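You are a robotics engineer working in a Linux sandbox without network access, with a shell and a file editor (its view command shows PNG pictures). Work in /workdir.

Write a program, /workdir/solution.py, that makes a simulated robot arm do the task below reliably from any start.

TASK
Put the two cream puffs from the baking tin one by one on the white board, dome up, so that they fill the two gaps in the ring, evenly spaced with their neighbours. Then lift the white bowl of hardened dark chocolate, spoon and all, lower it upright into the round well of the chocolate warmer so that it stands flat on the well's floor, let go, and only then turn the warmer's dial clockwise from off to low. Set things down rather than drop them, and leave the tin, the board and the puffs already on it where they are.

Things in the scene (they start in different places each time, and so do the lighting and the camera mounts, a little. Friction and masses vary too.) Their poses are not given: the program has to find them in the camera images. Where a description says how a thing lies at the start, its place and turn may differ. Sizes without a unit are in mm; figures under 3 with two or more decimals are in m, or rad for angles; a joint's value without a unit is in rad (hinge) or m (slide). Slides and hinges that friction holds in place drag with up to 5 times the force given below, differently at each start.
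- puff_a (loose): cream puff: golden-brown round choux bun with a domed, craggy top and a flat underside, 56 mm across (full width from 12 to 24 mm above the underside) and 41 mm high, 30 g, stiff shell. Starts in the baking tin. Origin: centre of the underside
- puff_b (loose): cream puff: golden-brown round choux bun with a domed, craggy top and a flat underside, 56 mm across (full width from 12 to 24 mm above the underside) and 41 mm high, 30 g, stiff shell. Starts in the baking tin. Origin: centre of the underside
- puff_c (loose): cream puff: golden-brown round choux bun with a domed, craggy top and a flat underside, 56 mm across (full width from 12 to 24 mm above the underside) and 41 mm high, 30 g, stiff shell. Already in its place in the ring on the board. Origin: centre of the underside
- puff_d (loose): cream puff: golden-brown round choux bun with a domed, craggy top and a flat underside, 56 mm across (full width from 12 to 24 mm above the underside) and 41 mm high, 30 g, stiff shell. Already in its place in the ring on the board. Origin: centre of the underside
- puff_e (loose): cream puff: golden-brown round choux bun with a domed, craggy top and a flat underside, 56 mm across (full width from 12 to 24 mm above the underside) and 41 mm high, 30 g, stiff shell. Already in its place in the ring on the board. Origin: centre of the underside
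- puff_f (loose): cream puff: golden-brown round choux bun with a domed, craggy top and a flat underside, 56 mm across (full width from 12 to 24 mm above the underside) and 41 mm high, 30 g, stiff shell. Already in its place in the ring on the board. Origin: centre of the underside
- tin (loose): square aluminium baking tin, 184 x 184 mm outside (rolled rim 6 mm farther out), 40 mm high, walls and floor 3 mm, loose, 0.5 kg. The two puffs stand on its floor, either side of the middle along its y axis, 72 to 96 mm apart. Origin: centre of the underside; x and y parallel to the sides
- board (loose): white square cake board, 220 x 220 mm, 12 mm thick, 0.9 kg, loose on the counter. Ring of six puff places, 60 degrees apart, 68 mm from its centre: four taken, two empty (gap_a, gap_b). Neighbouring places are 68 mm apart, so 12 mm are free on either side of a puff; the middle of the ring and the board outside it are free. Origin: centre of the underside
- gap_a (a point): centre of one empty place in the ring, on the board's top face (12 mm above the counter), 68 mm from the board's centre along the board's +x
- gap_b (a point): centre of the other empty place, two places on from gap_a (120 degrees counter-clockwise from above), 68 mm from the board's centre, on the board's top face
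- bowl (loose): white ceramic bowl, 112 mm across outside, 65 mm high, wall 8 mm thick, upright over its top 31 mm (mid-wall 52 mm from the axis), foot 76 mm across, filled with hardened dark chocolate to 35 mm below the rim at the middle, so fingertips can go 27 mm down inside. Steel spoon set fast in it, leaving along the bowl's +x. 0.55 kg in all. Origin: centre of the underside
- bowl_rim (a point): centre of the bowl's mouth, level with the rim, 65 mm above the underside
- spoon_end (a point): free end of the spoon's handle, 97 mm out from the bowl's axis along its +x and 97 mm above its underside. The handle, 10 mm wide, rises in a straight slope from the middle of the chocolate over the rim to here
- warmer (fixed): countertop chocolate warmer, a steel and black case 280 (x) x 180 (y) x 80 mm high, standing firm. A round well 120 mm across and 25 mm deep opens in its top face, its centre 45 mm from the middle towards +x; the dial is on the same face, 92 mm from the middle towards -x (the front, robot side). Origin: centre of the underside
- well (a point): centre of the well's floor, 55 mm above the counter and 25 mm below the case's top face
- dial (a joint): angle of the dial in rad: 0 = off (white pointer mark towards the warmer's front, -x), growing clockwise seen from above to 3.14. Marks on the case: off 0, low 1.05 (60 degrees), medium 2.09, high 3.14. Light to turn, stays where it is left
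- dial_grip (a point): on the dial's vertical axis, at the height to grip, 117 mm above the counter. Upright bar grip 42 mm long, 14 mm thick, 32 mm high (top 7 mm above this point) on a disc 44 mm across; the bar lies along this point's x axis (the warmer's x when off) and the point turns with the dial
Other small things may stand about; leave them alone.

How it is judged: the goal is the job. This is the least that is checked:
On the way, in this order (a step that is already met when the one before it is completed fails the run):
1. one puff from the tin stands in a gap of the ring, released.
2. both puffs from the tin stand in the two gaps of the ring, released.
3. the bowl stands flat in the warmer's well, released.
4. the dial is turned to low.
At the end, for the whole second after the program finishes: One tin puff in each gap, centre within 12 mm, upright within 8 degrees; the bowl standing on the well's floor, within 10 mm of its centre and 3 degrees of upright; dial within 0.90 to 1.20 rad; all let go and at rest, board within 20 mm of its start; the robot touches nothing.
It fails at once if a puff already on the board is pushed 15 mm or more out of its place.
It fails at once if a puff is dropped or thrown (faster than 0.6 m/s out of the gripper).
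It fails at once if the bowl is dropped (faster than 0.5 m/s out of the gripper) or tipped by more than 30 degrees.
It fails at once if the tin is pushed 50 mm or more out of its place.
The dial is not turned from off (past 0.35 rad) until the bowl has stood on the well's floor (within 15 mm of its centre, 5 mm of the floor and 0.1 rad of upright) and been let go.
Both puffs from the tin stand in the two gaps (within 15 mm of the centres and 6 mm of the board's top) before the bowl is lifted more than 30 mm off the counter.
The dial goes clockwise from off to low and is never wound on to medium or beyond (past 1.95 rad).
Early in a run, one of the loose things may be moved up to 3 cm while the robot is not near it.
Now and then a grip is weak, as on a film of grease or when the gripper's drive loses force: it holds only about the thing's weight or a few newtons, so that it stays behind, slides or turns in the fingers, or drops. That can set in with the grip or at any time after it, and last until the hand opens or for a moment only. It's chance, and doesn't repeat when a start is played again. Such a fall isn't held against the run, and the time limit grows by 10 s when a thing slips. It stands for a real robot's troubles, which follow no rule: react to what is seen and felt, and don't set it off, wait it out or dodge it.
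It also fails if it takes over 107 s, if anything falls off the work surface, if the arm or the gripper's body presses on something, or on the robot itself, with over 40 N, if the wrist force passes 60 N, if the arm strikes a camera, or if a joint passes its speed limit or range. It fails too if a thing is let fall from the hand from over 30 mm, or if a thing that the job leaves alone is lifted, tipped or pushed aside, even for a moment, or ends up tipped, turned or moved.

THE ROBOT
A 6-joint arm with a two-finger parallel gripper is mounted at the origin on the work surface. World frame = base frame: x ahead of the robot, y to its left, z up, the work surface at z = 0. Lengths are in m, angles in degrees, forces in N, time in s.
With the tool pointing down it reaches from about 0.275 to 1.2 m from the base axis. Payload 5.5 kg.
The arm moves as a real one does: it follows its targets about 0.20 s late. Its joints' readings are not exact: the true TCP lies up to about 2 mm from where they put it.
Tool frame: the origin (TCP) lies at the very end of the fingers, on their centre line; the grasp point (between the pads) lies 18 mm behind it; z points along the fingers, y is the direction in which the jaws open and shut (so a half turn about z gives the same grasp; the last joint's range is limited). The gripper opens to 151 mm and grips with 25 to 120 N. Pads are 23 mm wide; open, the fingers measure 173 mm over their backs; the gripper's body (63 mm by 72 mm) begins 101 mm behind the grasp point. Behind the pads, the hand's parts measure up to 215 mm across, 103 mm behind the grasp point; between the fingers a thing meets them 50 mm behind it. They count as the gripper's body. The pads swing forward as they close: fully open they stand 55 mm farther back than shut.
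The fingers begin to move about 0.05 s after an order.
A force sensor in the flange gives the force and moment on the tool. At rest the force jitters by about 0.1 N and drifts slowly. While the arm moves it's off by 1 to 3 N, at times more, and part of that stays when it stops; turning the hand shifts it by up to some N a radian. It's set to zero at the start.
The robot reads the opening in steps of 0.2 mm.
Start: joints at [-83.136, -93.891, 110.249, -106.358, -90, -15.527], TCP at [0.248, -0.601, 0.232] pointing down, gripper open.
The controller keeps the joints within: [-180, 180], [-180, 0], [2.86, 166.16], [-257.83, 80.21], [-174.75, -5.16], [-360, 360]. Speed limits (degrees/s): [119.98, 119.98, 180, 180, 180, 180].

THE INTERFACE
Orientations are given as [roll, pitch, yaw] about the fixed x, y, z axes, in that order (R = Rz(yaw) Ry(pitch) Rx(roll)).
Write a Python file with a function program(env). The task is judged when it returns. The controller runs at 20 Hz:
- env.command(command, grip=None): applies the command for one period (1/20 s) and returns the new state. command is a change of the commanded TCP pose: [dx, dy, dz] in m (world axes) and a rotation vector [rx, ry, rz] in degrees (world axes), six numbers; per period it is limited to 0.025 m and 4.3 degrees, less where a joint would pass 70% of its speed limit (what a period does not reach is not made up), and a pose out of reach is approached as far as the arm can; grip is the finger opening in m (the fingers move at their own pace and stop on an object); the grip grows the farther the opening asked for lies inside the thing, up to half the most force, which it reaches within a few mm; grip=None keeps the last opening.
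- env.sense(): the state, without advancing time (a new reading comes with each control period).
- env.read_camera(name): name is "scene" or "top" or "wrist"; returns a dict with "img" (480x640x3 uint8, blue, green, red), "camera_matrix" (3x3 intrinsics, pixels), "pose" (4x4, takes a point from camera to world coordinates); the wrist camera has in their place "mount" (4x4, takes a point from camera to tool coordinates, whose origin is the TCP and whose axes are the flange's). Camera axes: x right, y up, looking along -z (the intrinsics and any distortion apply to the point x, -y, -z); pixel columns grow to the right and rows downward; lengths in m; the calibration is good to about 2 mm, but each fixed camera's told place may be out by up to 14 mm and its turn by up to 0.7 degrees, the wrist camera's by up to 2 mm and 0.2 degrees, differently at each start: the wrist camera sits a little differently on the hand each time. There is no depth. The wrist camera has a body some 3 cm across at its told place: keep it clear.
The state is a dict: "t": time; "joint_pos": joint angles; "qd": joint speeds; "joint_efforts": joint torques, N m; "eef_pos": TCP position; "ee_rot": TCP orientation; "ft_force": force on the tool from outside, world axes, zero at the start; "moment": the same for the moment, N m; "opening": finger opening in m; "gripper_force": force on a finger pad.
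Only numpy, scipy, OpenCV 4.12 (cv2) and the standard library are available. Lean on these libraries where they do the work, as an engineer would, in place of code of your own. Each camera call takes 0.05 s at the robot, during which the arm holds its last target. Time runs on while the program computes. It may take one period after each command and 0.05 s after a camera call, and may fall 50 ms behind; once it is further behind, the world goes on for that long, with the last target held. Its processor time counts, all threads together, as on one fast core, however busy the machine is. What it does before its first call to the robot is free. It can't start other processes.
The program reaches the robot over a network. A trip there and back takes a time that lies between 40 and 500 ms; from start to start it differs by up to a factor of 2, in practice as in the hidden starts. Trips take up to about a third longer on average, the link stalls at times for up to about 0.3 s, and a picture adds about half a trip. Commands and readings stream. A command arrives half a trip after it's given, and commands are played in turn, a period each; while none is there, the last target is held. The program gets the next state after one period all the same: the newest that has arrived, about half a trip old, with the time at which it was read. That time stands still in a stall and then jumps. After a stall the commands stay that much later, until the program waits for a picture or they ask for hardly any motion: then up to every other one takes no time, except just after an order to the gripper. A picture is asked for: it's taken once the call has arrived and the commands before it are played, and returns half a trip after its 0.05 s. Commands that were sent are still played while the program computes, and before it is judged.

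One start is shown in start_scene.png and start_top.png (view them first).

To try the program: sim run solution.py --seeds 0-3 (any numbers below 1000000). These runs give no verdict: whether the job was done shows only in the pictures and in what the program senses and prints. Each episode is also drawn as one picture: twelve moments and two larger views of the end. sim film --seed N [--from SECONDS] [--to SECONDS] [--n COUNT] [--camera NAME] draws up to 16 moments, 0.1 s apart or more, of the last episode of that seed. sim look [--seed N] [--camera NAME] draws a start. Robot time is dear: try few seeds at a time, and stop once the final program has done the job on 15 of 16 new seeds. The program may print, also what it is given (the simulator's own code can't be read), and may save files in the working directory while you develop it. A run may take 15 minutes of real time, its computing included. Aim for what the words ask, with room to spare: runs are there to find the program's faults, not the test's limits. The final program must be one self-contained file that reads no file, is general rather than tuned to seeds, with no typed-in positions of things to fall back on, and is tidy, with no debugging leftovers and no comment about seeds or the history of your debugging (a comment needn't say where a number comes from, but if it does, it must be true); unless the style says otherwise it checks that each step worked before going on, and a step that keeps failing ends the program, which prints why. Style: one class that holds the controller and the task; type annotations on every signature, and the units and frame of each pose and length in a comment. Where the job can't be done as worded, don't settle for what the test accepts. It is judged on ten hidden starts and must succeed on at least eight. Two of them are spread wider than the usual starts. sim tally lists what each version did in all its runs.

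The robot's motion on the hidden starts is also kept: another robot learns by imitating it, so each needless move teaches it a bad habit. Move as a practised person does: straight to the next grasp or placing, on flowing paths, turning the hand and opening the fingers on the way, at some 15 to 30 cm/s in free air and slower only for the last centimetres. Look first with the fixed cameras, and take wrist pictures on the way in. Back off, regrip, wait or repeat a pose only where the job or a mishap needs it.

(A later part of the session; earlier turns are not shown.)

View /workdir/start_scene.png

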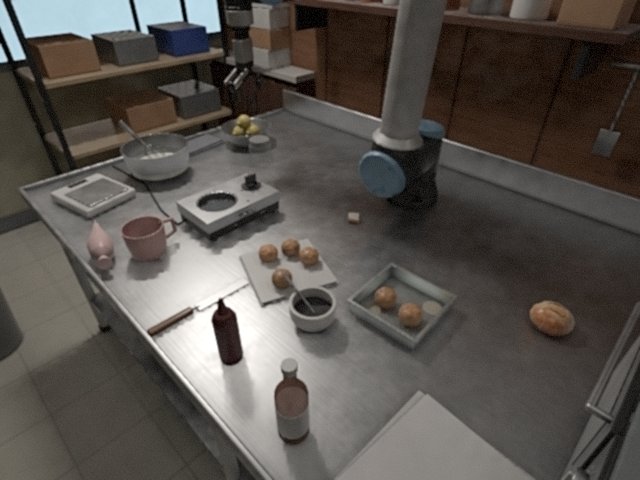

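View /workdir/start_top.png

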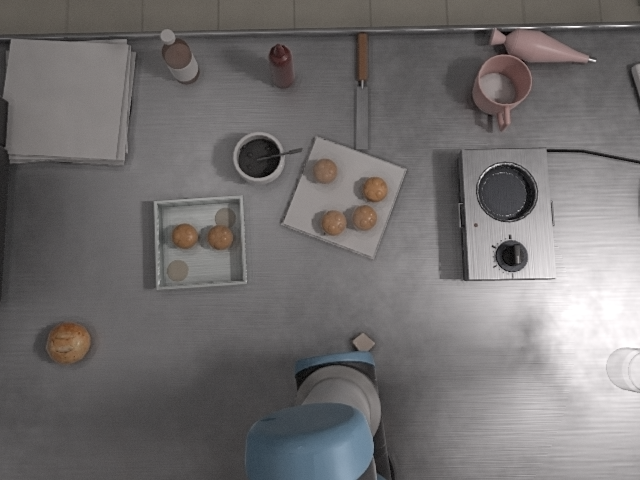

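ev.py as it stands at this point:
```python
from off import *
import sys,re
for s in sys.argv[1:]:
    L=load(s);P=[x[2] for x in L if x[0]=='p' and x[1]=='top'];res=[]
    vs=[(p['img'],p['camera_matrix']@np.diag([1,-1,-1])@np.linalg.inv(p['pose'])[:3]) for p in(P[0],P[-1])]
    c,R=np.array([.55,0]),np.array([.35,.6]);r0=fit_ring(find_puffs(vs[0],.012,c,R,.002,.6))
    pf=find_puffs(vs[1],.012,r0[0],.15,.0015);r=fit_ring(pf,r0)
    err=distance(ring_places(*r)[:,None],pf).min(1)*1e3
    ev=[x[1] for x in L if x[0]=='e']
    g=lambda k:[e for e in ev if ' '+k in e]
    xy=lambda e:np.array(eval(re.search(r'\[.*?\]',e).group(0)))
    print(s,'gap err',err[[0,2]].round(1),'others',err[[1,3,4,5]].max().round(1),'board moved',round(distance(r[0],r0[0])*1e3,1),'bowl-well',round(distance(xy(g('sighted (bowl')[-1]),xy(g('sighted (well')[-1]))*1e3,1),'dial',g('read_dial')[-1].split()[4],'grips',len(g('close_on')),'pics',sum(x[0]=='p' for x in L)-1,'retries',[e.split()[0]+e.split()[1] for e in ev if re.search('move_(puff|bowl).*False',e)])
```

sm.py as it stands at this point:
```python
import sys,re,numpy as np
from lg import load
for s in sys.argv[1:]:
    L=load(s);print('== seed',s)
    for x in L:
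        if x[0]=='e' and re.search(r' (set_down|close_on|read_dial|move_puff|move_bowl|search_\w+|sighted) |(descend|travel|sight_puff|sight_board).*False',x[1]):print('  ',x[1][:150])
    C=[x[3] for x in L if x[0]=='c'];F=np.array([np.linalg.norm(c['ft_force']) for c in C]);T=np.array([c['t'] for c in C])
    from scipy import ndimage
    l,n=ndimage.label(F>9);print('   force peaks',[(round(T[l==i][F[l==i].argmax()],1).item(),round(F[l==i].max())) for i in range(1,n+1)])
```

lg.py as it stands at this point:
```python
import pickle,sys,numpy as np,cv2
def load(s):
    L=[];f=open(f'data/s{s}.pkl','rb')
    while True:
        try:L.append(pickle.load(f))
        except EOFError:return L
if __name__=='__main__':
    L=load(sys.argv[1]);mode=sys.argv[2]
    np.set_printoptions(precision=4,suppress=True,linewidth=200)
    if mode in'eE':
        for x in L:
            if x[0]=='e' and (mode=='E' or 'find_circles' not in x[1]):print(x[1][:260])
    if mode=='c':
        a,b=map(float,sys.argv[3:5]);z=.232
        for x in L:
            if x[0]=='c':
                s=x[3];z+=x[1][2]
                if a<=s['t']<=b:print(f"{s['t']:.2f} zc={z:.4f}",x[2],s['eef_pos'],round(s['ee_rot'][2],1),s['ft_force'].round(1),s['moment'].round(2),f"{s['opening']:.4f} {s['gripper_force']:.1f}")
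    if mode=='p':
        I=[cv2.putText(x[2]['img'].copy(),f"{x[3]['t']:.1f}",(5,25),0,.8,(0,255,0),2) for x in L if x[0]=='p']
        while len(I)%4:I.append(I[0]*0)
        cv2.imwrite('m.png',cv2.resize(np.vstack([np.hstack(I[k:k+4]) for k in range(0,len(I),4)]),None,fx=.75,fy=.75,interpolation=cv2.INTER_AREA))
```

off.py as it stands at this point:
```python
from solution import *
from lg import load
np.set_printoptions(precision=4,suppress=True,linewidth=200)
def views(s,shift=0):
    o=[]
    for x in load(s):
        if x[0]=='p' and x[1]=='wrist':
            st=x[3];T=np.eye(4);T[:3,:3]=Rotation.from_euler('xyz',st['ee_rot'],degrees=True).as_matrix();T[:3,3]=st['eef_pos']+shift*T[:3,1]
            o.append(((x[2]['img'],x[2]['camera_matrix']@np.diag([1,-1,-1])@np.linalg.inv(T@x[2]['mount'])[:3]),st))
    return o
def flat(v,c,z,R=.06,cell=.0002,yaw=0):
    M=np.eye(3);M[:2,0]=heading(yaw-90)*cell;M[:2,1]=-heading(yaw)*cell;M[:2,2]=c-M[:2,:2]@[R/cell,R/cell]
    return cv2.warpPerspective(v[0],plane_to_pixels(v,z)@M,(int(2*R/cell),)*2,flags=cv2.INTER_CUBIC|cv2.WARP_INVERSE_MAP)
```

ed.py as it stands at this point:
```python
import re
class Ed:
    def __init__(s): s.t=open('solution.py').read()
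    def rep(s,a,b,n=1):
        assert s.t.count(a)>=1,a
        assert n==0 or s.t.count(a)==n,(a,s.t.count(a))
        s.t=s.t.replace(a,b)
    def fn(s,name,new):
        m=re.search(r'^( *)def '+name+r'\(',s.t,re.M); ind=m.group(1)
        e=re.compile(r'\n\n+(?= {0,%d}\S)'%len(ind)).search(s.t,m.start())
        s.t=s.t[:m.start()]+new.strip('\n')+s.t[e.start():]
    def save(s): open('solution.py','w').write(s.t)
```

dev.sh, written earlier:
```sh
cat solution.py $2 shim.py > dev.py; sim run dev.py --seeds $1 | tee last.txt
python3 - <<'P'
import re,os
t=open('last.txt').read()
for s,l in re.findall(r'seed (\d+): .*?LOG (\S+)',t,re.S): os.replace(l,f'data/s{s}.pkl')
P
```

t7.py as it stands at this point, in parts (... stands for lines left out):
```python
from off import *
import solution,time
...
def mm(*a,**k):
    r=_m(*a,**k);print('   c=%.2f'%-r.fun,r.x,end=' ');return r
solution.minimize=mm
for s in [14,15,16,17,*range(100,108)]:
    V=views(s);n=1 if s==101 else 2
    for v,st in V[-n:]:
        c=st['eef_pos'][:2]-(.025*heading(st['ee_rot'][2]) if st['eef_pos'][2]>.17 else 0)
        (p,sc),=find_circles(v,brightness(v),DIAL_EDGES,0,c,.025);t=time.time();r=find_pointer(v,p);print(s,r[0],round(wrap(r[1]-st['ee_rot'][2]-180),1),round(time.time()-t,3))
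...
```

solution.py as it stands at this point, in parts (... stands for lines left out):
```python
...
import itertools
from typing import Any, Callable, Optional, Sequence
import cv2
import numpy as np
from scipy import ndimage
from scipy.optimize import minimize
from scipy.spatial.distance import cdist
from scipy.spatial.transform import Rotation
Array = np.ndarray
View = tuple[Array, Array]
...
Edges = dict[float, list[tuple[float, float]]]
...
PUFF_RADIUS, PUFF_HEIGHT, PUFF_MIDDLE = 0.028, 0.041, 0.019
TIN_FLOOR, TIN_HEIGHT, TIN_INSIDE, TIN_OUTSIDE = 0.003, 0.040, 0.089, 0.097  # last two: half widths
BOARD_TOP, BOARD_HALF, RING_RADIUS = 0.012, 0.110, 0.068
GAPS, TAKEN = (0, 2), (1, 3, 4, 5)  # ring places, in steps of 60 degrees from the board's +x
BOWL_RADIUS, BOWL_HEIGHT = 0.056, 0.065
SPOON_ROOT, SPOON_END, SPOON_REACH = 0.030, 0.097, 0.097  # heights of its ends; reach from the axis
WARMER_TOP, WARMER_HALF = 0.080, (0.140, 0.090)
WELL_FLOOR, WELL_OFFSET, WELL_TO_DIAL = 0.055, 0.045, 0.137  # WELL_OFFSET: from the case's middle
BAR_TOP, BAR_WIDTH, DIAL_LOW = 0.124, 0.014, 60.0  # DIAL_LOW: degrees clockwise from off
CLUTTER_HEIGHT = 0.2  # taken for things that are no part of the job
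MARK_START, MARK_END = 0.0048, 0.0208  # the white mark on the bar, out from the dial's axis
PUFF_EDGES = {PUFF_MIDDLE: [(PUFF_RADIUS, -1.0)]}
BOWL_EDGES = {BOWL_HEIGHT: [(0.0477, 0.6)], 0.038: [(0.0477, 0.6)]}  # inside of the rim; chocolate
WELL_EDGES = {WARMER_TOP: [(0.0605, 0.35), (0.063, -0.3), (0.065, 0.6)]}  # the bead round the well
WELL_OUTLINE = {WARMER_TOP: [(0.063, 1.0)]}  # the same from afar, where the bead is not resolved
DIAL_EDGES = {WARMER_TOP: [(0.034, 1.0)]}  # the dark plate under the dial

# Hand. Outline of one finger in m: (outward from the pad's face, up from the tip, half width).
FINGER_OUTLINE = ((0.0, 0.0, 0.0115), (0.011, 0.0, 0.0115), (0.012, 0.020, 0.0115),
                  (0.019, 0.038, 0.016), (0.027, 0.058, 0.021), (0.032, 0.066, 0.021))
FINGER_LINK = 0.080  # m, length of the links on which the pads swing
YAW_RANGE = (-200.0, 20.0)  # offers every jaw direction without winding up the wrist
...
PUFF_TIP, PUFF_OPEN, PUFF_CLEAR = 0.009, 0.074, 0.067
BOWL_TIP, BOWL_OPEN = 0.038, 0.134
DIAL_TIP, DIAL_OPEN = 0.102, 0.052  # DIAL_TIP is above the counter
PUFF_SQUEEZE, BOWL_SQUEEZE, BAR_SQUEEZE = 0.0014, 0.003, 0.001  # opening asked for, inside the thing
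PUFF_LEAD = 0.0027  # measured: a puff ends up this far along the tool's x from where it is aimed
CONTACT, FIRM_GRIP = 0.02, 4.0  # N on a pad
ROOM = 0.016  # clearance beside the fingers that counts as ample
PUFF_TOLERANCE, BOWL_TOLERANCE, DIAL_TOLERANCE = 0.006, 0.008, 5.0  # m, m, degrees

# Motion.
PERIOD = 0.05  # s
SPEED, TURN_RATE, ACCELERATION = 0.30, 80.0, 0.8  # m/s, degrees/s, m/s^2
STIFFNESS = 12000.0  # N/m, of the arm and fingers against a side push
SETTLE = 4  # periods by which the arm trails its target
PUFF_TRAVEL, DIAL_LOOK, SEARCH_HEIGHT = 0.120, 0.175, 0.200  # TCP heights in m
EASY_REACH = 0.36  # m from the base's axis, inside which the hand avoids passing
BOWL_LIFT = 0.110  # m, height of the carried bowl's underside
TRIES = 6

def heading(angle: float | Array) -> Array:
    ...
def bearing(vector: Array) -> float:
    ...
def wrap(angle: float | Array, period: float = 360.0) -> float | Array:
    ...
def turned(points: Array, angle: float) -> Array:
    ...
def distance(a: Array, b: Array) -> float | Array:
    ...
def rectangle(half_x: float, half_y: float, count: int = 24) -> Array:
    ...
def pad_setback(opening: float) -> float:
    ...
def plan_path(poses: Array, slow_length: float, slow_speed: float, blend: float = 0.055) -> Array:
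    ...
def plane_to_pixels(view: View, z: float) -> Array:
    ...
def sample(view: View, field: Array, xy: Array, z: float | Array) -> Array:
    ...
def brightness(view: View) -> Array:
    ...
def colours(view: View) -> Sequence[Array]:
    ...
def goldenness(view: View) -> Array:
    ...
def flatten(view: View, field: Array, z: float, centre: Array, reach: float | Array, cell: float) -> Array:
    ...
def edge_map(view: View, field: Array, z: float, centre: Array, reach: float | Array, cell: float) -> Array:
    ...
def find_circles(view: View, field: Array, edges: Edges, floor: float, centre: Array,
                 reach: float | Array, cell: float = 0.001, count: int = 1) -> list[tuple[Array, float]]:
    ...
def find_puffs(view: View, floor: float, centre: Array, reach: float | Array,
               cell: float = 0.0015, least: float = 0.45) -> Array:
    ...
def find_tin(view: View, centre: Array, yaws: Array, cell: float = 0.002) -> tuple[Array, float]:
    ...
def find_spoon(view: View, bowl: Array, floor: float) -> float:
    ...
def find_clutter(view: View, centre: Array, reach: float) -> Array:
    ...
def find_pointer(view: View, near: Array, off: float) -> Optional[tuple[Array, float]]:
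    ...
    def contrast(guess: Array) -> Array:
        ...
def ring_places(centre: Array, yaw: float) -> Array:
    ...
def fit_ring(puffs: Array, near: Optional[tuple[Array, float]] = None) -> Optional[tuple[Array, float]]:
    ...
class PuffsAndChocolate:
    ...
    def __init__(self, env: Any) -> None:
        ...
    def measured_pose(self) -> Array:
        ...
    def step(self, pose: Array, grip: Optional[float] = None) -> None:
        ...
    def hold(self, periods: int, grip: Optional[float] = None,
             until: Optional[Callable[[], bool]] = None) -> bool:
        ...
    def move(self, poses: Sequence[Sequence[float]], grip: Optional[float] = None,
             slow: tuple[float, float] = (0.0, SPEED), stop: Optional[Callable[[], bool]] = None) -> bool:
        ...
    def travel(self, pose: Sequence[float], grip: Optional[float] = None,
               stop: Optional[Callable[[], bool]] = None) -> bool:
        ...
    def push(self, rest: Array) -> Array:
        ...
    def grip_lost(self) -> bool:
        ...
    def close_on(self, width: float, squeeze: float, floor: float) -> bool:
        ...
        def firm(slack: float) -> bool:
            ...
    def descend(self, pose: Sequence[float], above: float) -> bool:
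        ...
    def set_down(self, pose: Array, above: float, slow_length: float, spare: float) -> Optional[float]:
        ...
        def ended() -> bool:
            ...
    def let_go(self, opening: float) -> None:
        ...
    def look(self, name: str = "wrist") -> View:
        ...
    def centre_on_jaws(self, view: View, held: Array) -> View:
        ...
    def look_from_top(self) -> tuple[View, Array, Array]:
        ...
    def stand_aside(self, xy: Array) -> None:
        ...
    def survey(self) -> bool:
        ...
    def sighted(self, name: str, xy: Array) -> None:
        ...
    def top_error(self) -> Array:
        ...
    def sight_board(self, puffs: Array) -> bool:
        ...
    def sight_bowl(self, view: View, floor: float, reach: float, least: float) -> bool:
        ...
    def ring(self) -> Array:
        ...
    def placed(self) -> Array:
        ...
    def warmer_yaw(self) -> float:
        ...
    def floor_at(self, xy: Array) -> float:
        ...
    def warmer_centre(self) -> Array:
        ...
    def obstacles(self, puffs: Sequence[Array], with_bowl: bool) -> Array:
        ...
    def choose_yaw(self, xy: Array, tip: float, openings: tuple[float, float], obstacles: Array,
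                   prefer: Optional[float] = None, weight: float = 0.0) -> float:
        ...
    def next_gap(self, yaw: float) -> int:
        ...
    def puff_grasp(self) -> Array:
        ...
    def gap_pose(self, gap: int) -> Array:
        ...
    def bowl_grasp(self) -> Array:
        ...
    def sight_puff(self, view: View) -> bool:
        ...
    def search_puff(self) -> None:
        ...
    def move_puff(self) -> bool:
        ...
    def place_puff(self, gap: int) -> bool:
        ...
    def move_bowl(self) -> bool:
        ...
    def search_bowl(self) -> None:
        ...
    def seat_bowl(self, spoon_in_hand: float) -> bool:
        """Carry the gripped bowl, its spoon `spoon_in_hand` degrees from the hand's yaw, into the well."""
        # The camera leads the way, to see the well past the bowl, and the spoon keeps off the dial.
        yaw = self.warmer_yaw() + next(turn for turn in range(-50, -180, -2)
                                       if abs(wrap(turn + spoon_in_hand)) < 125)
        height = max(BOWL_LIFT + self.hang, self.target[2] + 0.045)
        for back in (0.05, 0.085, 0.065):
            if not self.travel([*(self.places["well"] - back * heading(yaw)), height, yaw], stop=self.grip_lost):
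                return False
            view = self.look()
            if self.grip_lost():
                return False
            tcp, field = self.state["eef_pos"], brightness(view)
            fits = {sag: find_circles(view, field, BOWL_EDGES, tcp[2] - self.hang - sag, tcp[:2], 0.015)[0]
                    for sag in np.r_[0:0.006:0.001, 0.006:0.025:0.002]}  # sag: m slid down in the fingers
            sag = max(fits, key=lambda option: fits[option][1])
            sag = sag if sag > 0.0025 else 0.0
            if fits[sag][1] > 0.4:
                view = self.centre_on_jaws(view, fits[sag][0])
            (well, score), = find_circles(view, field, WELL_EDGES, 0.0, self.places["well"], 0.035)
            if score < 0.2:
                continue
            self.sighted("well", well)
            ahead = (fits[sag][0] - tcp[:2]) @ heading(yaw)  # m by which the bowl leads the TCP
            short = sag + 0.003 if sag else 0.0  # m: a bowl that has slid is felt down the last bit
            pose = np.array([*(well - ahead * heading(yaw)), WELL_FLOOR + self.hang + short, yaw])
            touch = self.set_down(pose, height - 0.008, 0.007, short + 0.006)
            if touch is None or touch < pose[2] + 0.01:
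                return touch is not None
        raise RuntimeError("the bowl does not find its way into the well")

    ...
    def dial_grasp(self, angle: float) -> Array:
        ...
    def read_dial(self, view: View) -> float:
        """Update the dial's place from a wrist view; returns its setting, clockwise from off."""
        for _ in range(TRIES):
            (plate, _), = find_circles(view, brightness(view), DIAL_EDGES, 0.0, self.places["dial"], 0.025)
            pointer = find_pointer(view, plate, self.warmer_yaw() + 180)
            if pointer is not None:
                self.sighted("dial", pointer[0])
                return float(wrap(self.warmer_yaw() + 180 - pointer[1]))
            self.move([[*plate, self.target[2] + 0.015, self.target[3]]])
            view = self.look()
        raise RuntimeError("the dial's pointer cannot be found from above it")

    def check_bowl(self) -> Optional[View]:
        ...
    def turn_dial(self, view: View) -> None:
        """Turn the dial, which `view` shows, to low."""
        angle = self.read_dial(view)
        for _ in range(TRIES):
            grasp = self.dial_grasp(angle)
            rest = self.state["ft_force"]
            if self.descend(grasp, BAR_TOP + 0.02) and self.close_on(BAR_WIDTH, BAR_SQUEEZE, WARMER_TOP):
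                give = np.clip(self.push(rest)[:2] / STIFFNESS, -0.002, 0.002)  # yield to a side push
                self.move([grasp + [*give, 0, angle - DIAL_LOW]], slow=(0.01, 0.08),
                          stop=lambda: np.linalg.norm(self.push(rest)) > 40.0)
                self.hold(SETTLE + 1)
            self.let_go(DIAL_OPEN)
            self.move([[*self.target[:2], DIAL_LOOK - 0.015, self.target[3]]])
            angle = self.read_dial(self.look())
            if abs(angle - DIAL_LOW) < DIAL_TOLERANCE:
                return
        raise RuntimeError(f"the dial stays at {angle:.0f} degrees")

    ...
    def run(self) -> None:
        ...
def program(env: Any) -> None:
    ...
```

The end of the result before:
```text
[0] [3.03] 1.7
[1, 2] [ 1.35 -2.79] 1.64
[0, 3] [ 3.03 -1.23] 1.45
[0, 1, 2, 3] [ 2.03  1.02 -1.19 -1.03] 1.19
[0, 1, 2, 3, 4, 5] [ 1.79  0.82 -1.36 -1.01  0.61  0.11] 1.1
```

```bash
cd /workdir; bash dev.sh 3006-3011 | grep -v -e LOG -e printed -e drawn; python3 ev.py $(seq 3006 3011); python3 sm.py $(seq 3000 3011) | grep -e seed -e 'set_down.*0.0070' | cut -c1-110
```

```text
seed 3006: ran (40.67 s, 0.47 s of it while the program computed)
  peaks (forces smoothed over 0.04 s; joint_speed as a share of its limit): {'wrist_N': 18.32, 'joint_speed': 0.44}
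    Done: the ring is complete, the bowl is in the warmer and the dial is on low.
seed 3007: ran (36.84 s, 0.53 s of it while the program computed)
  peaks (forces smoothed over 0.04 s; joint_speed as a share of its limit): {'wrist_N': 17.08, 'joint_speed': 0.44}
    Done: the ring is complete, the bowl is in the warmer and the dial is on low.
seed 3008: ran (41.47 s, 0.57 s of it while the program computed)
  peaks (forces smoothed over 0.04 s; joint_speed as a share of its limit): {'wrist_N': 14.61, 'joint_speed': 0.43}
    Done: the ring is complete, the bowl is in the warmer and the dial is on low.
seed 3009: ran (40.0 s, 0.5 s of it while the program computed)
  peaks (forces smoothed over 0.04 s; joint_speed as a share of its limit): {'wrist_N': 22.5, 'joint_speed': 0.44}
    Done: the ring is complete, the bowl is in the warmer and the dial is on low.
seed 3010: ran (39.7 s, 0.54 s of it while the program computed)
  peaks (forces smoothed over 0.04 s; joint_speed as a share of its limit): {'wrist_N': 15.85, 'joint_speed': 0.44}
    Done: the ring is complete, the bowl is in the warmer and the dial is on low.
seed 3011: ran (39.58 s, 0.5 s of it while the program computed)
  peaks (forces smoothed over 0.04 s; joint_speed as a share of its limit): {'wrist_N': 40.21, 'joint_speed': 0.44}
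    Done: the ring is complete, the bowl is in the warmer and the dial is on low.
6 run
3006 gap err [1.4 2.4] others 1.0 board moved 0.3 bowl-well 2.9 dial 60.1309 grips 4 pics 9 retries []
3007 gap err [2.3 4.6] others 1.1 board moved 0.3 bowl-well 1.7 dial 60.5018 grips 4 pics 9 retries []
3008 gap err [2.3 1.4] others 1.0 board moved 0.4 bowl-well 1.3 dial 59.5188 grips 4 pics 9 retries []
3009 gap err [1.1 1.7] others 0.5 board moved 0.5 bowl-well 2.1 dial 58.2664 grips 4 pics 9 retries []
3010 gap err [1.9 2.7] others 0.6 board moved 0.5 bowl-well 1.9 dial 60.0466 grips 4 pics 10 retries []
3011 gap err [1.7 1.4] others 0.5 board moved 0.6 bowl-well 2.0 dial 59.1590 grips 5 pics 10 retries []
== seed 3000
   31.04 set_down ([0.5692, -0.3541, 0.0774, -39.3508],0.1184,0.0070,0.0120) -> 0.0723 open=0.1102 gf=74.6
== seed 3001
   30.88 set_down ([0.6101, -0.3215, 0.0715, -43.2155],0.1185,0.0070,0.0060) -> 0.0722 open=0.1095 gf=39.2
== seed 3002
   30.97 set_down ([0.5823, -0.3196, 0.0716, -51.7019],0.1186,0.0070,0.0060) -> 0.0718 open=0.1097 gf=51.0
== seed 3003
   27.20 set_down ([0.605, -0.3343, 0.0712, -55.8012],0.1182,0.0070,0.0060) -> 0.0719 open=0.1097 gf=45.0
== seed 3004
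   27.32 set_down ([0.5879, -0.3335, 0.0714, -57.9321],0.1184,0.0070,0.0060) -> 0.0715 open=0.1095 gf=36.1
== seed 3005
   27.18 set_down ([0.6056, -0.3498, 0.0713, -54.1814],0.1183,0.0070,0.0060) -> 0.0715 open=0.1095 gf=35.7
== seed 3006
   30.57 set_down ([0.5934, -0.3409, 0.0711, -57.7438],0.1181,0.0070,0.0060) -> 0.0714 open=0.1095 gf=36.0
== seed 3007
   27.58 set_down ([0.5727, -0.3386, 0.0715, -44.2276],0.1185,0.0070,0.0060) -> 0.0715 open=0.1095 gf=35.4
== seed 3008
   31.68 set_down ([0.5816, -0.317, 0.0711, -46.7017],0.1181,0.0070,0.0060) -> 0.0716 open=0.1095 gf=36.0
== seed 3009
   30.88 set_down ([0.6128, -0.3206, 0.0773, -53.9507],0.1183,0.0070,0.0120) -> 0.0717 open=0.1095 gf=34.9
== seed 3010
   30.23 set_down ([0.5796, -0.333, 0.0715, -42.3277],0.1185,0.0070,0.0060) -> 0.0717 open=0.1095 gf=35.2
== seed 3011
   27.21 set_down ([0.5968, -0.3497, 0.0714, -50.2673],0.1184,0.0070,0.0060) -> 0.0716 open=0.1095 gf=35.5
```

```bash
cd /workdir; python3 sm.py 3011 | tail -12; python3 lg.py 3011 e | grep -e descend | tail -2; python3 lg.py 3011 c 30.6 37 | awk 'NR%3==0' | cut -c1-125
```

```text
   27.21 set_down ([0.5968, -0.3497, 0.0714, -50.2673],0.1184,0.0070,0.0060) -> 0.0716 open=0.1095 gf=35.5
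   27.36 move_bowl () -> True open=0.1095 gf=35.6
   29.57 sighted (bowl,[0.5966, -0.3478]) -> None open=0.0520 gf=0.0
   29.57 sighted (dial,[0.463, -0.3662]) -> None open=0.0520 gf=0.0
   29.57 read_dial ((img,img)) -> -0.2898 open=0.0520 gf=0.0
   31.03 close_on (0.0140,0.0010,0.0800) -> True open=0.0136 gf=15.9
   32.77 sighted (dial,[0.4636, -0.3658]) -> None open=0.0520 gf=0.0
   32.77 read_dial ((img,img)) -> -0.3077 open=0.0520 gf=0.0
   34.23 close_on (0.0140,0.0010,0.0800) -> True open=0.0136 gf=14.7
   37.10 sighted (dial,[0.4603, -0.3658]) -> None open=0.0520 gf=0.0
   37.10 read_dial ((img,img)) -> 59.1590 open=0.0520 gf=0.0
   force peaks [(5.8, 11), (6.1, 9), (10.0, 13), (14.2, 13), (14.4, 9), (16.3, 10), (17.5, 9), (18.5, 15), (19.4, 11), (22.7, 13), (27.5, 10), (31.0, 46), (33.6, 9), (34.2, 52)]
30.28 descend ([0.463, -0.3662, 0.102, 7.2469],0.1440) -> True open=0.0520 gf=0.0
33.42 descend ([0.4636, -0.3658, 0.102, 7.1457],0.1440) -> True open=0.0520 gf=0.0
30.73 zc=0.1028 None [ 0.463  -0.3661  0.1039] 7.2 [-8.1  0.9  0.3] [-0.02 -0.15 -0.05] 0.0520 0.0
30.88 zc=0.1028 None [ 0.463  -0.3662  0.103 ] 7.2 [-7.6  1.   0.6] [-0.02 -0.15 -0.04] 0.0324 0.0
31.03 zc=0.1028 None [ 0.463  -0.3643  0.1027] 7.3 [-15.3  32.1  29.2] [12.2   2.7  -0.17] 0.0136 15.9
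31.19 zc=0.1028 None [ 0.463  -0.3642  0.1026] 7.3 [-14.8  29.7  27. ] [11.41  2.58 -0.2 ] 0.0136 15.1
31.33 zc=0.1028 None [ 0.463  -0.3642  0.1026] 7.3 [-14.8  29.9  27.4] [11.41  2.61 -0.18] 0.0136 15.1
31.49 zc=0.1028 None [ 0.463  -0.3642  0.1027] 7.1 [-14.8  30.   27.3] [11.42  2.67 -0.11] 0.0136 15.0
31.64 zc=0.1113 None [ 0.4629 -0.3648  0.1026] 7.0 [-7.7  1.2 -0.7] [-0.01 -0.   -0.06] 0.0186 0.0
31.79 zc=0.1364 None [ 0.463  -0.3662  0.1029] 7.0 [-7.7  1.3  0.5] [-0.02 -0.15 -0.04] 0.0423 0.0
31.93 zc=0.1562 None [ 0.4629 -0.366   0.1058] 7.0 [-8.   1.4 -0.8] [-0.02 -0.15 -0.05] 0.0520 0.0
32.07 zc=0.1600 None [ 0.4628 -0.366   0.1178] 7.0 [-7.5  1.7 -0.8] [-0.01 -0.13 -0.05] 0.0520 0.0
32.24 zc=0.1600 None [ 0.4632 -0.3665  0.1428] 7.0 [-8.   0.9  0.7] [-0.04 -0.14 -0.05] 0.0520 0.0
32.39 zc=0.1600 None [ 0.4632 -0.3665  0.1554] 7.0 [-8.3  0.9  0.8] [-0.02 -0.12 -0.05] 0.0520 0.0
32.92 zc=0.1523 None [ 0.463  -0.3662  0.16  ] 7.0 [-7.6  1.  -0.2] [-0.01 -0.12 -0.07] 0.0520 0.0
33.07 zc=0.1295 None [ 0.463  -0.3662  0.16  ] 7.0 [-7.5  1.2  0.1] [-0.02 -0.12 -0.07] 0.0520 0.0
33.23 zc=0.1110 None [ 0.4633 -0.3662  0.1563] 7.0 [-7.5  1.   1.4] [-0.03 -0.13 -0.05] 0.0520 0.0
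33.38 zc=0.1029 None [ 0.4636 -0.3662  0.1429] 7.1 [-7.8  0.6  0.8] [-0.01 -0.16 -0.05] 0.0520 0.0
33.53 zc=0.1028 None [ 0.4636 -0.366   0.1233] 7.1 [-8.4  1.1 -0.1] [-0.03 -0.14 -0.06] 0.0520 0.0
33.67 zc=0.1028 0.013000000000000001 [ 0.4636 -0.3658  0.1105] 7.1 [-8.4  1.6  0.2] [-0.03 -0.15 -0.03] 0.0520 0.0
33.83 zc=0.1028 None [ 0.4635 -0.3657  0.1044] 7.1 [-7.5  1.3  0.5] [-0.03 -0.15 -0.03] 0.0520 0.0
33.97 zc=0.1028 None [ 0.4636 -0.3658  0.1032] 7.1 [-7.4  1.3  0.3] [-0.02 -0.15 -0.06] 0.0444 0.0
34.12 zc=0.1028 None [ 0.4636 -0.3658  0.1029] 7.1 [-7.5  1.3  0.7] [-0.03 -0.14 -0.03] 0.0205 0.0
34.27 zc=0.1028 None [ 0.4636 -0.364   0.1027] 7.2 [-14.6  28.6  26.9] [10.97  2.59 -0.14] 0.0133 14.7
34.43 zc=0.1027 None [ 0.4636 -0.364   0.1027] 7.2 [-14.6  28.7  26.6] [10.9   2.61 -0.14] 0.0133 14.7
34.57 zc=0.1026 None [ 0.4636 -0.364   0.1027] 7.2 [-14.6  28.5  26.6] [10.91  2.65 -0.12] 0.0133 14.6
34.73 zc=0.1025 None [ 0.4636 -0.364   0.1027] 5.7 [-14.7  27.2  25.3] [10.17  2.5  -0.05] 0.0133 14.3
34.88 zc=0.1023 None [ 0.4636 -0.3642  0.1027] 0.8 [-13.1  20.9  20. ] [ 7.76  2.04 -0.02] 0.0133 13.9
35.02 zc=0.1022 None [ 0.4635 -0.3646  0.1027] -8.2 [-11.9  11.1  13.8] [3.99 1.68 0.02] 0.0133 13.3
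35.14 zc=0.1021 None [ 0.4633 -0.365   0.1028] -16.7 [-10.5   3.6   8.1] [0.83 1.85 0.07] 0.0133 12.8
35.33 zc=0.1020 None [ 0.463  -0.3656  0.1028] -31.5 [-11.6  -7.7   3.7] [-3.49  2.92  0.15] 0.0133 12.9
35.48 zc=0.1020 None [ 0.4627 -0.3659  0.1029] -41.6 [-13.2 -13.7   3. ] [-5.89  3.99  0.19] 0.0133 13.4
35.59 zc=0.1020 None [ 0.4625 -0.3661  0.1029] -46.8 [-13.6 -17.    2.5] [-6.98  4.66  0.23] 0.0133 13.7
35.77 zc=0.1020 None [ 0.4623 -0.3663  0.103 ] -51.7 [-15.4 -19.6   2.1] [-7.9   5.36  0.23] 0.0133 13.9
35.92 zc=0.1058 None [ 0.4622 -0.3663  0.103 ] -52.8 [-12.4 -19.1  -2.5] [-7.36  3.93  0.2 ] 0.0140 9.6
36.08 zc=0.1260 None [ 0.463  -0.3639  0.102 ] -53.1 [-1.3  0.9  0.4] [-0.02 -0.02 -0.04] 0.0370 0.0
36.23 zc=0.1514 None [ 0.4629 -0.3637  0.1036] -53.1 [-1.4  0.9 -0.5] [-0.03 -0.04 -0.05] 0.0520 0.0
36.38 zc=0.1600 None [ 0.4629 -0.3636  0.1151] -53.2 [-1.4  0.3 -1.4] [-0.01 -0.03 -0.05] 0.0520 0.0
36.52 zc=0.1600 None [ 0.4632 -0.364   0.1345] -53.2 [-1.5  1.2 -0.3] [-0.01 -0.05 -0.05] 0.0520 0.0
36.64 zc=0.1600 None [ 0.4633 -0.3642  0.1498] -53.2 [-1.6  0.4  1.3] [-0.01 -0.03 -0.04] 0.0520 0.0
```

```bash
cd /workdir; cat > t11.py <<'E'
from off import *
import re
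out=[]
for s in [3011,3001,3009,3003,3000,3002,3004,3005,3006,3007,3008,3010]:
    V=views(s);n=3 if s==3011 else 2
    v,st=V[-n-1];tcp=st['eef_pos'];f=brightness(v);yaw=st['ee_rot'][2]
    side=[round((find_circles(v,f,BOWL_EDGES,.1096-x,tcp[:2],.012)[0][0]-tcp[:2])@heading(yaw-90)*1e3,1).item() for x in(0,.003)]
    L=load(s);C=[x for x in L if x[0]=='c'];k=[i for i,x in enumerate(C) if x[2] and x[2]<.02][0];F0=C[k][3]['ft_force'];j=next(i for i in range(k,len(C)) if C[i][3]['gripper_force']>8)+2
    w,s2=V[-n];F=(C[j][3]['ft_force']-F0)[:2]@heading(s2['ee_rot'][2]-90)
    g=flat(w,s2['eef_pos'][:2],s2['eef_pos'][2]+.0043,yaw=s2['ee_rot'][2])
    for x in(170,300,430):cv2.line(g,(x,0),(x,600),(0,0,255),1)
    cv2.line(g,(0,242),(600,242),(0,0,255),1)
    print(s,'bowl side',side,'F tool-y',round(F,1),'residual',(s2['eef_pos']-C[k][3]['eef_pos'])[2].round(4))
    if len(out)<6:out+=[g]
    if s==3011:
        g=flat(v,tcp[:2],tcp[2]-.0163+.065,R=.075,cell=.00025,yaw=yaw)
        for r in(48,56):cv2.circle(g,(300,300),r*4,(0,255,0),1)
        out.append(g)
cv2.imwrite('m.png',np.vstack([np.hstack(out[:3]),np.hstack(out[3:6])]))
E
python3 t11.py; python3 lg.py 3011 E | grep -e '^2[5-9]' | cut -c1-170 | tail -28
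```

View /workdir/m.png

```text
3011 bowl side [1.4, 1.4] F tool-y -30.1 residual 0.0631
3001 bowl side [2.6, 2.7] F tool-y -10.8 residual 0.0494
3009 bowl side [1.1, 1.0] F tool-y -7.8 residual 0.0641
3003 bowl side [1.4, 1.5] F tool-y -5.2 residual 0.0584
3000 bowl side [2.8, 2.9] F tool-y -7.6 residual 0.0625
3002 bowl side [2.4, 2.2] F tool-y -3.0 residual 0.0595
3004 bowl side [2.6, 2.7] F tool-y -1.1 residual 0.0659
3005 bowl side [2.2, 2.1] F tool-y -6.5 residual 0.0632
3006 bowl side [1.4, 1.4] F tool-y -8.4 residual 0.0387
3007 bowl side [2.3, 2.3] F tool-y -2.4 residual 0.0606
3008 bowl side [3.0, 2.8] F tool-y -9.6 residual 0.0549
3010 bowl side [1.0, 0.8] F tool-y -4.6 residual 0.0609
25.70 find_circles ({0.065: [(0.0477, 0.6)], 0.038: [(0.0477, 0.6)]},0.1084,[0.5562, -0.3106]) -> (([0.5554, -0.311],0.6673)) open=0.1095 gf=34.9
25.70 find_circles ({0.065: [(0.0477, 0.6)], 0.038: [(0.0477, 0.6)]},0.1074,[0.5562, -0.3106]) -> (([0.555, -0.3106],0.6644)) open=0.1095 gf=34.9
25.70 find_circles ({0.065: [(0.0477, 0.6)], 0.038: [(0.0477, 0.6)]},0.1064,[0.5562, -0.3106]) -> (([0.5548, -0.3102],0.6364)) open=0.1095 gf=34.9
25.70 find_circles ({0.065: [(0.0477, 0.6)], 0.038: [(0.0477, 0.6)]},0.1054,[0.5562, -0.3106]) -> (([0.5543, -0.3097],0.6025)) open=0.1095 gf=34.9
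25.70 find_circles ({0.065: [(0.0477, 0.6)], 0.038: [(0.0477, 0.6)]},0.1044,[0.5562, -0.3106]) -> (([0.554, -0.3093],0.5715)) open=0.1095 gf=34.9
25.70 find_circles ({0.065: [(0.0477, 0.6)], 0.038: [(0.0477, 0.6)]},0.1034,[0.5562, -0.3106]) -> (([0.5539, -0.3089],0.5258)) open=0.1095 gf=34.9
25.70 find_circles ({0.065: [(0.0477, 0.6)], 0.038: [(0.0477, 0.6)]},0.1014,[0.5562, -0.3106]) -> (([0.5507, -0.3072],0.4266)) open=0.1095 gf=34.9
25.73 find_circles ({0.065: [(0.0477, 0.6)], 0.038: [(0.0477, 0.6)]},0.0994,[0.5562, -0.3106]) -> (([0.5541, -0.3048],0.3854)) open=0.1095 gf=34.9
25.73 find_circles ({0.065: [(0.0477, 0.6)], 0.038: [(0.0477, 0.6)]},0.0974,[0.5562, -0.3106]) -> (([0.5535, -0.3036],0.3914)) open=0.1095 gf=34.9
25.73 find_circles ({0.065: [(0.0477, 0.6)], 0.038: [(0.0477, 0.6)]},0.0954,[0.5562, -0.3106]) -> (([0.5532, -0.3026],0.3811)) open=0.1095 gf=34.9
25.73 find_circles ({0.065: [(0.0477, 0.6)], 0.038: [(0.0477, 0.6)]},0.0934,[0.5562, -0.3106]) -> (([0.5526, -0.3015],0.3715)) open=0.1095 gf=34.9
25.73 find_circles ({0.065: [(0.0477, 0.6)], 0.038: [(0.0477, 0.6)]},0.0914,[0.5562, -0.3106]) -> (([0.5523, -0.3005],0.3395)) open=0.1095 gf=34.9
25.73 find_circles ({0.065: [(0.0477, 0.6)], 0.038: [(0.0477, 0.6)]},0.0894,[0.5562, -0.3106]) -> (([0.5522, -0.2996],0.3079)) open=0.1095 gf=34.9
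25.73 find_circles ({0.065: [(0.0477, 0.6)], 0.038: [(0.0477, 0.6)]},0.0874,[0.5562, -0.3106]) -> (([0.5523, -0.2985],0.2814)) open=0.1095 gf=34.9
25.73 find_circles ({0.065: [(0.0477, 0.6)], 0.038: [(0.0477, 0.6)]},0.0854,[0.5562, -0.3106]) -> (([0.5521, -0.2972],0.2629)) open=0.1095 gf=34.9
25.77 find_circles ({0.08: [(0.0605, 0.35), (0.063, -0.3), (0.065, 0.6)]},0.0000,[0.5885, -0.3495]) -> (([0.5969, -0.3498],0.4349)) open=0.1095 gf=34.9
25.77 sighted (well,[0.5969, -0.3498]) -> None open=0.1095 gf=34.9
27.21 set_down ([0.5968, -0.3497, 0.0714, -50.2673],0.1184,0.0070,0.0060) -> 0.0716 open=0.1095 gf=35.5
27.21 seat_bowl (181.6090) -> True open=0.1095 gf=35.5
27.36 move_bowl () -> True open=0.1095 gf=35.6
28.89 travel ((0.4815,-0.3645,0.1750,7.2314),0.0520) -> True open=0.0534 gf=0.0
29.57 find_circles ({0.065: [(0.0477, 0.6)], 0.038: [(0.0477, 0.6)]},0.0550,[0.597, -0.3499]) -> (([0.5966, -0.3478],0.5265)) open=0.0520 gf=0.0
29.57 sighted (bowl,[0.5966, -0.3478]) -> None open=0.0520 gf=0.0
29.57 sight_bowl ((img,img),0.0550,0.0300,0.2500) -> True open=0.0520 gf=0.0
29.57 check_bowl () -> (img,img) open=0.0520 gf=0.0
29.57 find_circles ({0.08: [(0.034, 1.0)]},0.0000,[0.4567, -0.3676]) -> (([0.4591, -0.3639],0.6213)) open=0.0520 gf=0.0
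29.57 sighted (dial,[0.463, -0.3662]) -> None open=0.0520 gf=0.0
29.57 read_dial ((img,img)) -> -0.2898 open=0.0520 gf=0.0
```

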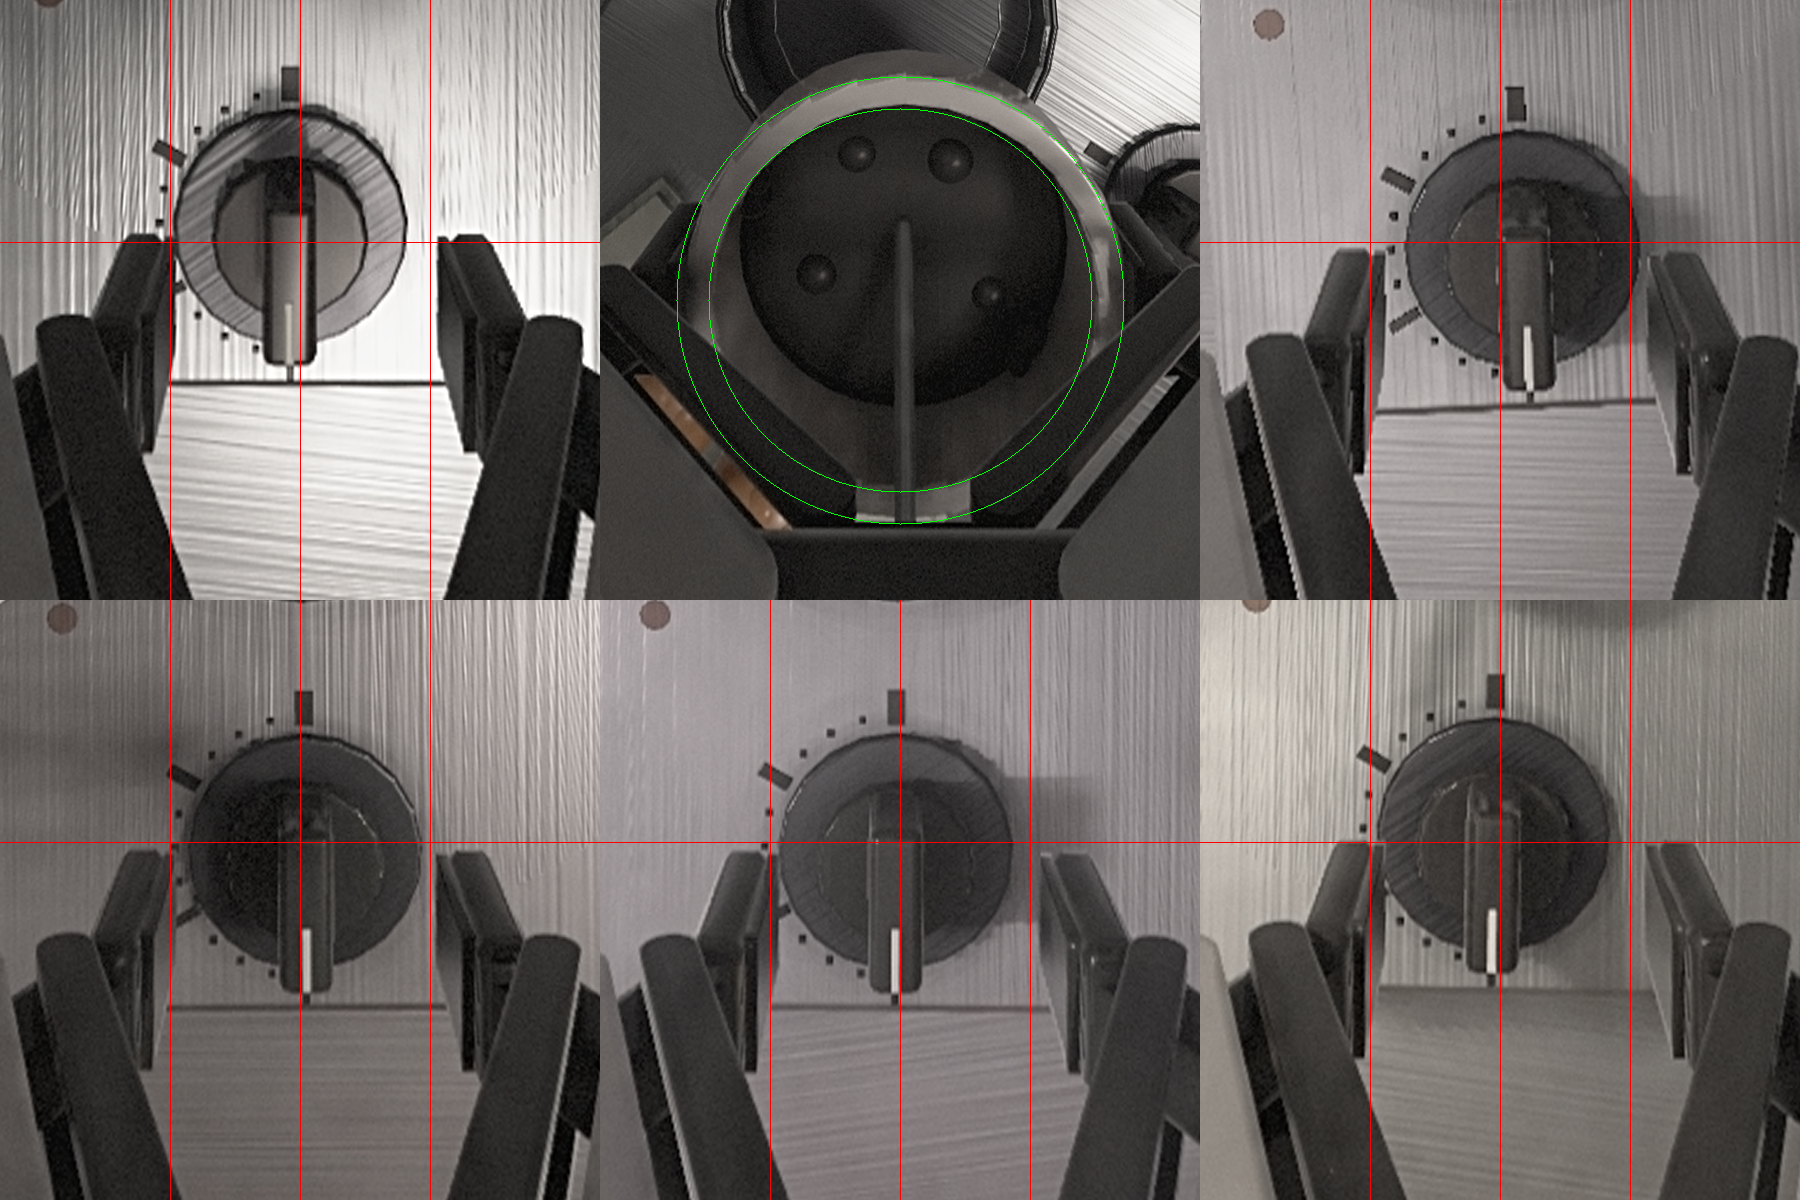

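```bash
cd /workdir; python3 - <<'E'
from ed import Ed
e=Ed()
e.fn('find_pointer','''
def find_pointer(view: View, near: Array, off: float) -> tuple[Array, float, float]:
    """The dial's axis (world xy, m), and the world direction and the contrast of its white mark.

    The axis is within a few mm of `near`; `off` is the mark's world direction when the dial is off.
    """
    out = np.linspace(MARK_START + 0.002, MARK_END - 0.002, 12)
    probes = np.array([(MARK_START - 0.0007, 0), (MARK_START + 0.0007, 0)]  # m along and across the mark
                      + [(r, side) for side in (-0.002, -0.0005, 0.0005, 0.002) for r in out])
    field = brightness(view)

    def contrast(guess: Array) -> Array:
        """For guesses [mm along the mark, mm across it, direction] of the axis relative to `near`."""
        along, across = heading(guess[..., 2:]), heading(guess[..., 2:] + 90)
        xy = (near + (probes[:, 0] + guess[..., :1] / 1000)[..., None] * along
              + (probes[:, 1] + guess[..., 1:2] / 1000)[..., None] * across)
        values = np.nan_to_num(sample(view, field, xy, BAR_TOP))
        lines = values[..., 2:].reshape(*values.shape[:-1], 4, -1)
        ridge = (lines[..., 1:3, :].mean(axis=-2) - lines[..., ::3, :].max(axis=-2)).mean(axis=-1)
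        return ridge + 0.3 * (values[..., 1] - values[..., 0])

    directions = off - np.arange(-12, 120, 3)
    guesses = np.array(list(itertools.product(np.arange(-3, 3.1, 1.5), np.arange(-2.1, 2.2, 0.7), directions)))
    start = guesses[contrast(guesses).argmax()]
    best = minimize(lambda guess: -contrast(guess), start, method="Nelder-Mead",
                    options={"initial_simplex": start + np.vstack([np.zeros(3), np.diag([0.7, 0.5, 2])]),
                             "xatol": 0.05, "fatol": 0.001})
    return near + turned(best.x[:2] / 1000, best.x[2]), float(best.x[2]), float(-best.fun)
''')
e.rep("DIAL_EDGES = {WARMER_TOP: [(0.034, 1.0)]}","DIAL_EDGES = {0.084: [(0.0335, 1.0)]}")
e.save()
E
cat > t7.py <<'E'
from off import *
import time
cv2.setNumThreads(1)
for s in [14,15,16,17,*range(100,108),112,125,200,*range(3000,3012)]:
    V=[x for x in views(s) if abs(x[1]['eef_pos'][2]-.1675)<.009 and x[1]['eef_pos'][1]<-.2];o=[]
    for v,st in V:
        yaw=st['ee_rot'][2];c=st['eef_pos'][:2]-(.025*heading(yaw) if st['eef_pos'][2]>.17 else 0)
        (p,sc),=find_circles(v,brightness(v),DIAL_EDGES,0,c,.025);r=find_pointer(v,p,V[0][1]['ee_rot'][2]+180)
        o.append(f"sc{sc:.2f} c{r[2]:.2f} d{(turned(r[0]-p,-yaw)*1e3).round(1)} a{wrap(r[1]-yaw-180):.1f}")
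    print(s,' | '.join(o))
E
python3 t7.py
```

```text
14 sc0.80 c1.22 d[1.8 0.4] a0.4 | sc0.81 c1.33 d[1.5 0.7] a0.6
15 sc0.87 c1.08 d[1.1 0.4] a2.3 | sc0.85 c1.33 d[1.5 0.4] a1.1
16 sc0.81 c1.03 d[ 0.2 -0.4] a1.6 | sc0.81 c1.26 d[ 1.2 -0.1] a0.1
17 sc0.75 c1.14 d[0.1 1.1] a0.6 | sc0.76 c1.09 d[-1.   0.4] a0.2
100 sc0.83 c0.96 d[0.2 0.8] a0.7 | sc0.80 c0.82 d[0.  0.1] a-0.1
101 sc0.76 c0.71 d[ 0.1 -0.1] a3.2
102 sc0.84 c1.30 d[0.9 0.5] a0.1 | sc0.85 c1.50 d[1.1 0.4] a1.7
103 sc0.79 c0.99 d[-0.5  1. ] a0.2 | sc0.75 c0.93 d[-0.5 -0.4] a0.6
104 sc0.71 c1.23 d[-0.4 -0.4] a0.9 | sc0.73 c1.12 d[ 0.1 -0.1] a1.5
105 sc0.77 c1.32 d[0.5 1.2] a2.5 | sc0.73 c1.05 d[-0.5  0.9] a0.2
106 sc0.76 c1.01 d[0.2 1.1] a0.5 | sc0.81 c0.77 d[-0.6  0.4] a0.1
107 sc0.82 c1.01 d[-0.2  0.9] a0.6 | sc0.85 c1.05 d[-0.3 -0.4] a0.8
112 sc0.80 c1.39 d[1.3 1.2] a1.6 | sc0.82 c1.21 d[0.4 1. ] a1.9
125 sc0.78 c1.23 d[0.3 1.1] a-0.1 | sc0.81 c1.11 d[-0.2  0.4] a0.1
200 sc0.72 c0.59 d[-0.2  0.4] a1.1 | sc0.73 c0.98 d[ 0.1 -0.4] a1.2
3000 sc0.77 c1.37 d[1.1 1.3] a-1.1 | sc0.82 c1.04 d[0.3 0.7] a0.7
3001 sc0.78 c1.16 d[0.3 0.4] a1.7 | sc0.78 c1.19 d[-0.5  0.7] a0.3
3002 sc0.78 c1.20 d[-0.3  1.1] a3.0 | sc0.79 c1.04 d[-0.9 -0.1] a0.4
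3003 sc0.72 c1.20 d[0.5 1. ] a-0.0 | sc0.81 c1.08 d[-0.1  0.7] a0.9
3004 sc0.84 c1.29 d[0.5 0.7] a2.9 | sc0.83 c0.99 d[-0.1  0.1] a0.8
3005 sc0.80 c1.31 d[1. 1.] a1.5 | sc0.77 c1.20 d[-0.4  1.1] a2.2
3006 sc0.83 c1.32 d[ 1.3 -0.1] a1.8 | sc0.84 c1.51 d[1.6 0.4] a0.1
3007 sc0.76 c1.01 d[ 0.2 -0.3] a3.0 | sc0.83 c1.13 d[ 1.1 -0.3] a0.1
3008 sc0.80 c1.28 d[0.7 0.1] a2.1 | sc0.80 c1.40 d[1.4 0.2] a0.4
3009 sc0.83 c1.32 d[ 0.6 -0. ] a0.3 | sc0.81 c1.41 d[1.5 0. ] a0.2
3010 sc0.71 c0.49 d[-0.4  0.7] a-0.6 | sc0.81 c0.84 d[ 0.1 -0.4] a0.5
3011 sc0.59 c0.21 d[-0.7  0.2] a-0.2 | sc0.61 c0.22 d[-0.1  0.2] a-0.1 | sc0.77 c1.10 d[ 0.2 -0.3] a1.2
```

```bash
cd /workdir; python3 - <<'E'
from ed import Ed
e=Ed()
e.rep('''            pointer = find_pointer(view, plate, self.warmer_yaw() + 180)
            if pointer is not None:
                self.sighted("dial", pointer[0])
                return float(wrap(self.warmer_yaw() + 180 - pointer[1]))
''','''            axis, direction, contrast = find_pointer(view, plate, self.warmer_yaw() + 180)
            if contrast > 0.1:
                self.sighted("dial", axis if contrast > 0.4 else plate)  # glare can wash the mark out
                return float(wrap(self.warmer_yaw() + 180 - direction))
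''')
e.rep('''                give = np.clip(self.push(rest)[:2] / STIFFNESS, -0.002, 0.002)  # yield to a side push
                self.move([grasp + [*give, 0, angle - DIAL_LOW]], slow=(0.01, 0.08),
                          stop=lambda: np.linalg.norm(self.push(rest)) > 40.0)
''','''                # Yield to any side push first, so as to turn about the dial's true axis.
                centred = self.target + [*np.clip(self.push(rest)[:2] / STIFFNESS, -0.003, 0.003), 0, 0]
                limit = max(35.0, float(np.linalg.norm(self.push(rest))) + 8.0)  # N
                self.move([centred, centred + [0, 0, 0, angle - DIAL_LOW]], slow=(0.01, 0.08),
                          stop=lambda: np.linalg.norm(self.push(rest)) > limit)
''')
e.rep("STIFFNESS = 12000.0","STIFFNESS = 14000.0")
e.rep("short = sag + 0.003 if","short = sag + 0.001 if")
e.save()
E
md5sum solution.py; bash dev.sh 3011 | grep -v -e LOG -e printed -e drawn; python3 ev.py 3011;  bash dev.sh 4000-4005 | grep -v -e LOG -e printed -e drawn; python3 ev.py $(seq 4000 4005)
```

```text
6bc5ec5799979c6035ba49da46acf410  solution.py
seed 3011: ran (37.63 s, 0.49 s of it while the program computed)
  peaks (forces smoothed over 0.04 s; joint_speed as a share of its limit): {'wrist_N': 16.78, 'joint_speed': 0.44}
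    Done: the ring is complete, the bowl is in the warmer and the dial is on low.
1 run
3011 gap err [1.5 2. ] others 0.8 board moved 0.4 bowl-well 2.5 dial 59.7983 grips 4 pics 9 retries []
seed 4000: ran (43.14 s, 0.47 s of it while the program computed)
  peaks (forces smoothed over 0.04 s; joint_speed as a share of its limit): {'wrist_N': 12.85, 'joint_speed': 0.42}
    Done: the ring is complete, the bowl is in the warmer and the dial is on low.
seed 4001: ran (40.98 s, 0.46 s of it while the program computed)
  peaks (forces smoothed over 0.04 s; joint_speed as a share of its limit): {'wrist_N': 15.76, 'joint_speed': 0.43}
    Done: the ring is complete, the bowl is in the warmer and the dial is on low.
seed 4002: ran (44.13 s, 0.4 s of it while the program computed)
  peaks (forces smoothed over 0.04 s; joint_speed as a share of its limit): {'wrist_N': 16.45, 'joint_speed': 0.43}
    Done: the ring is complete, the bowl is in the warmer and the dial is on low.
seed 4003: ran (43.26 s, 0.57 s of it while the program computed)
  peaks (forces smoothed over 0.04 s; joint_speed as a share of its limit): {'wrist_N': 12.77, 'joint_speed': 0.43}
    Done: the ring is complete, the bowl is in the warmer and the dial is on low.
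seed 4004: ran (38.27 s, 0.6 s of it while the program computed)
  peaks (forces smoothed over 0.04 s; joint_speed as a share of its limit): {'wrist_N': 13.45, 'joint_speed': 0.43}
    Done: the ring is complete, the bowl is in the warmer and the dial is on low.
seed 4005: ran (37.97 s, 0.61 s of it while the program computed)
  peaks (forces smoothed over 0.04 s; joint_speed as a share of its limit): {'wrist_N': 17.62, 'joint_speed': 0.43}
    Done: the ring is complete, the bowl is in the warmer and the dial is on low.
6 run
4000 gap err [2.2 1.4] others 0.6 board moved 0.4 bowl-well 2.6 dial 59.4119 grips 5 pics 10 retries ['25.36move_bowl']
4001 gap err [4.1 2.5] others 1.0 board moved 0.2 bowl-well 0.9 dial 60.6264 grips 4 pics 9 retries []
4002 gap err [1. 4.] others 0.8 board moved 0.3 bowl-well 1.2 dial 59.1571 grips 5 pics 10 retries ['25.82move_bowl']
4003 gap err [2.6 1.6] others 1.4 board moved 0.2 bowl-well 1.8 dial 59.5991 grips 4 pics 10 retries ['13.03move_puff']
4004 gap err [0.6 1.7] others 0.4 board moved 0.2 bowl-well 1.8 dial 60.3248 grips 4 pics 9 retries []
4005 gap err [1.7 2.3] others 0.7 board moved 0.4 bowl-well 1.5 dial 59.6101 grips 4 pics 9 retries []
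```

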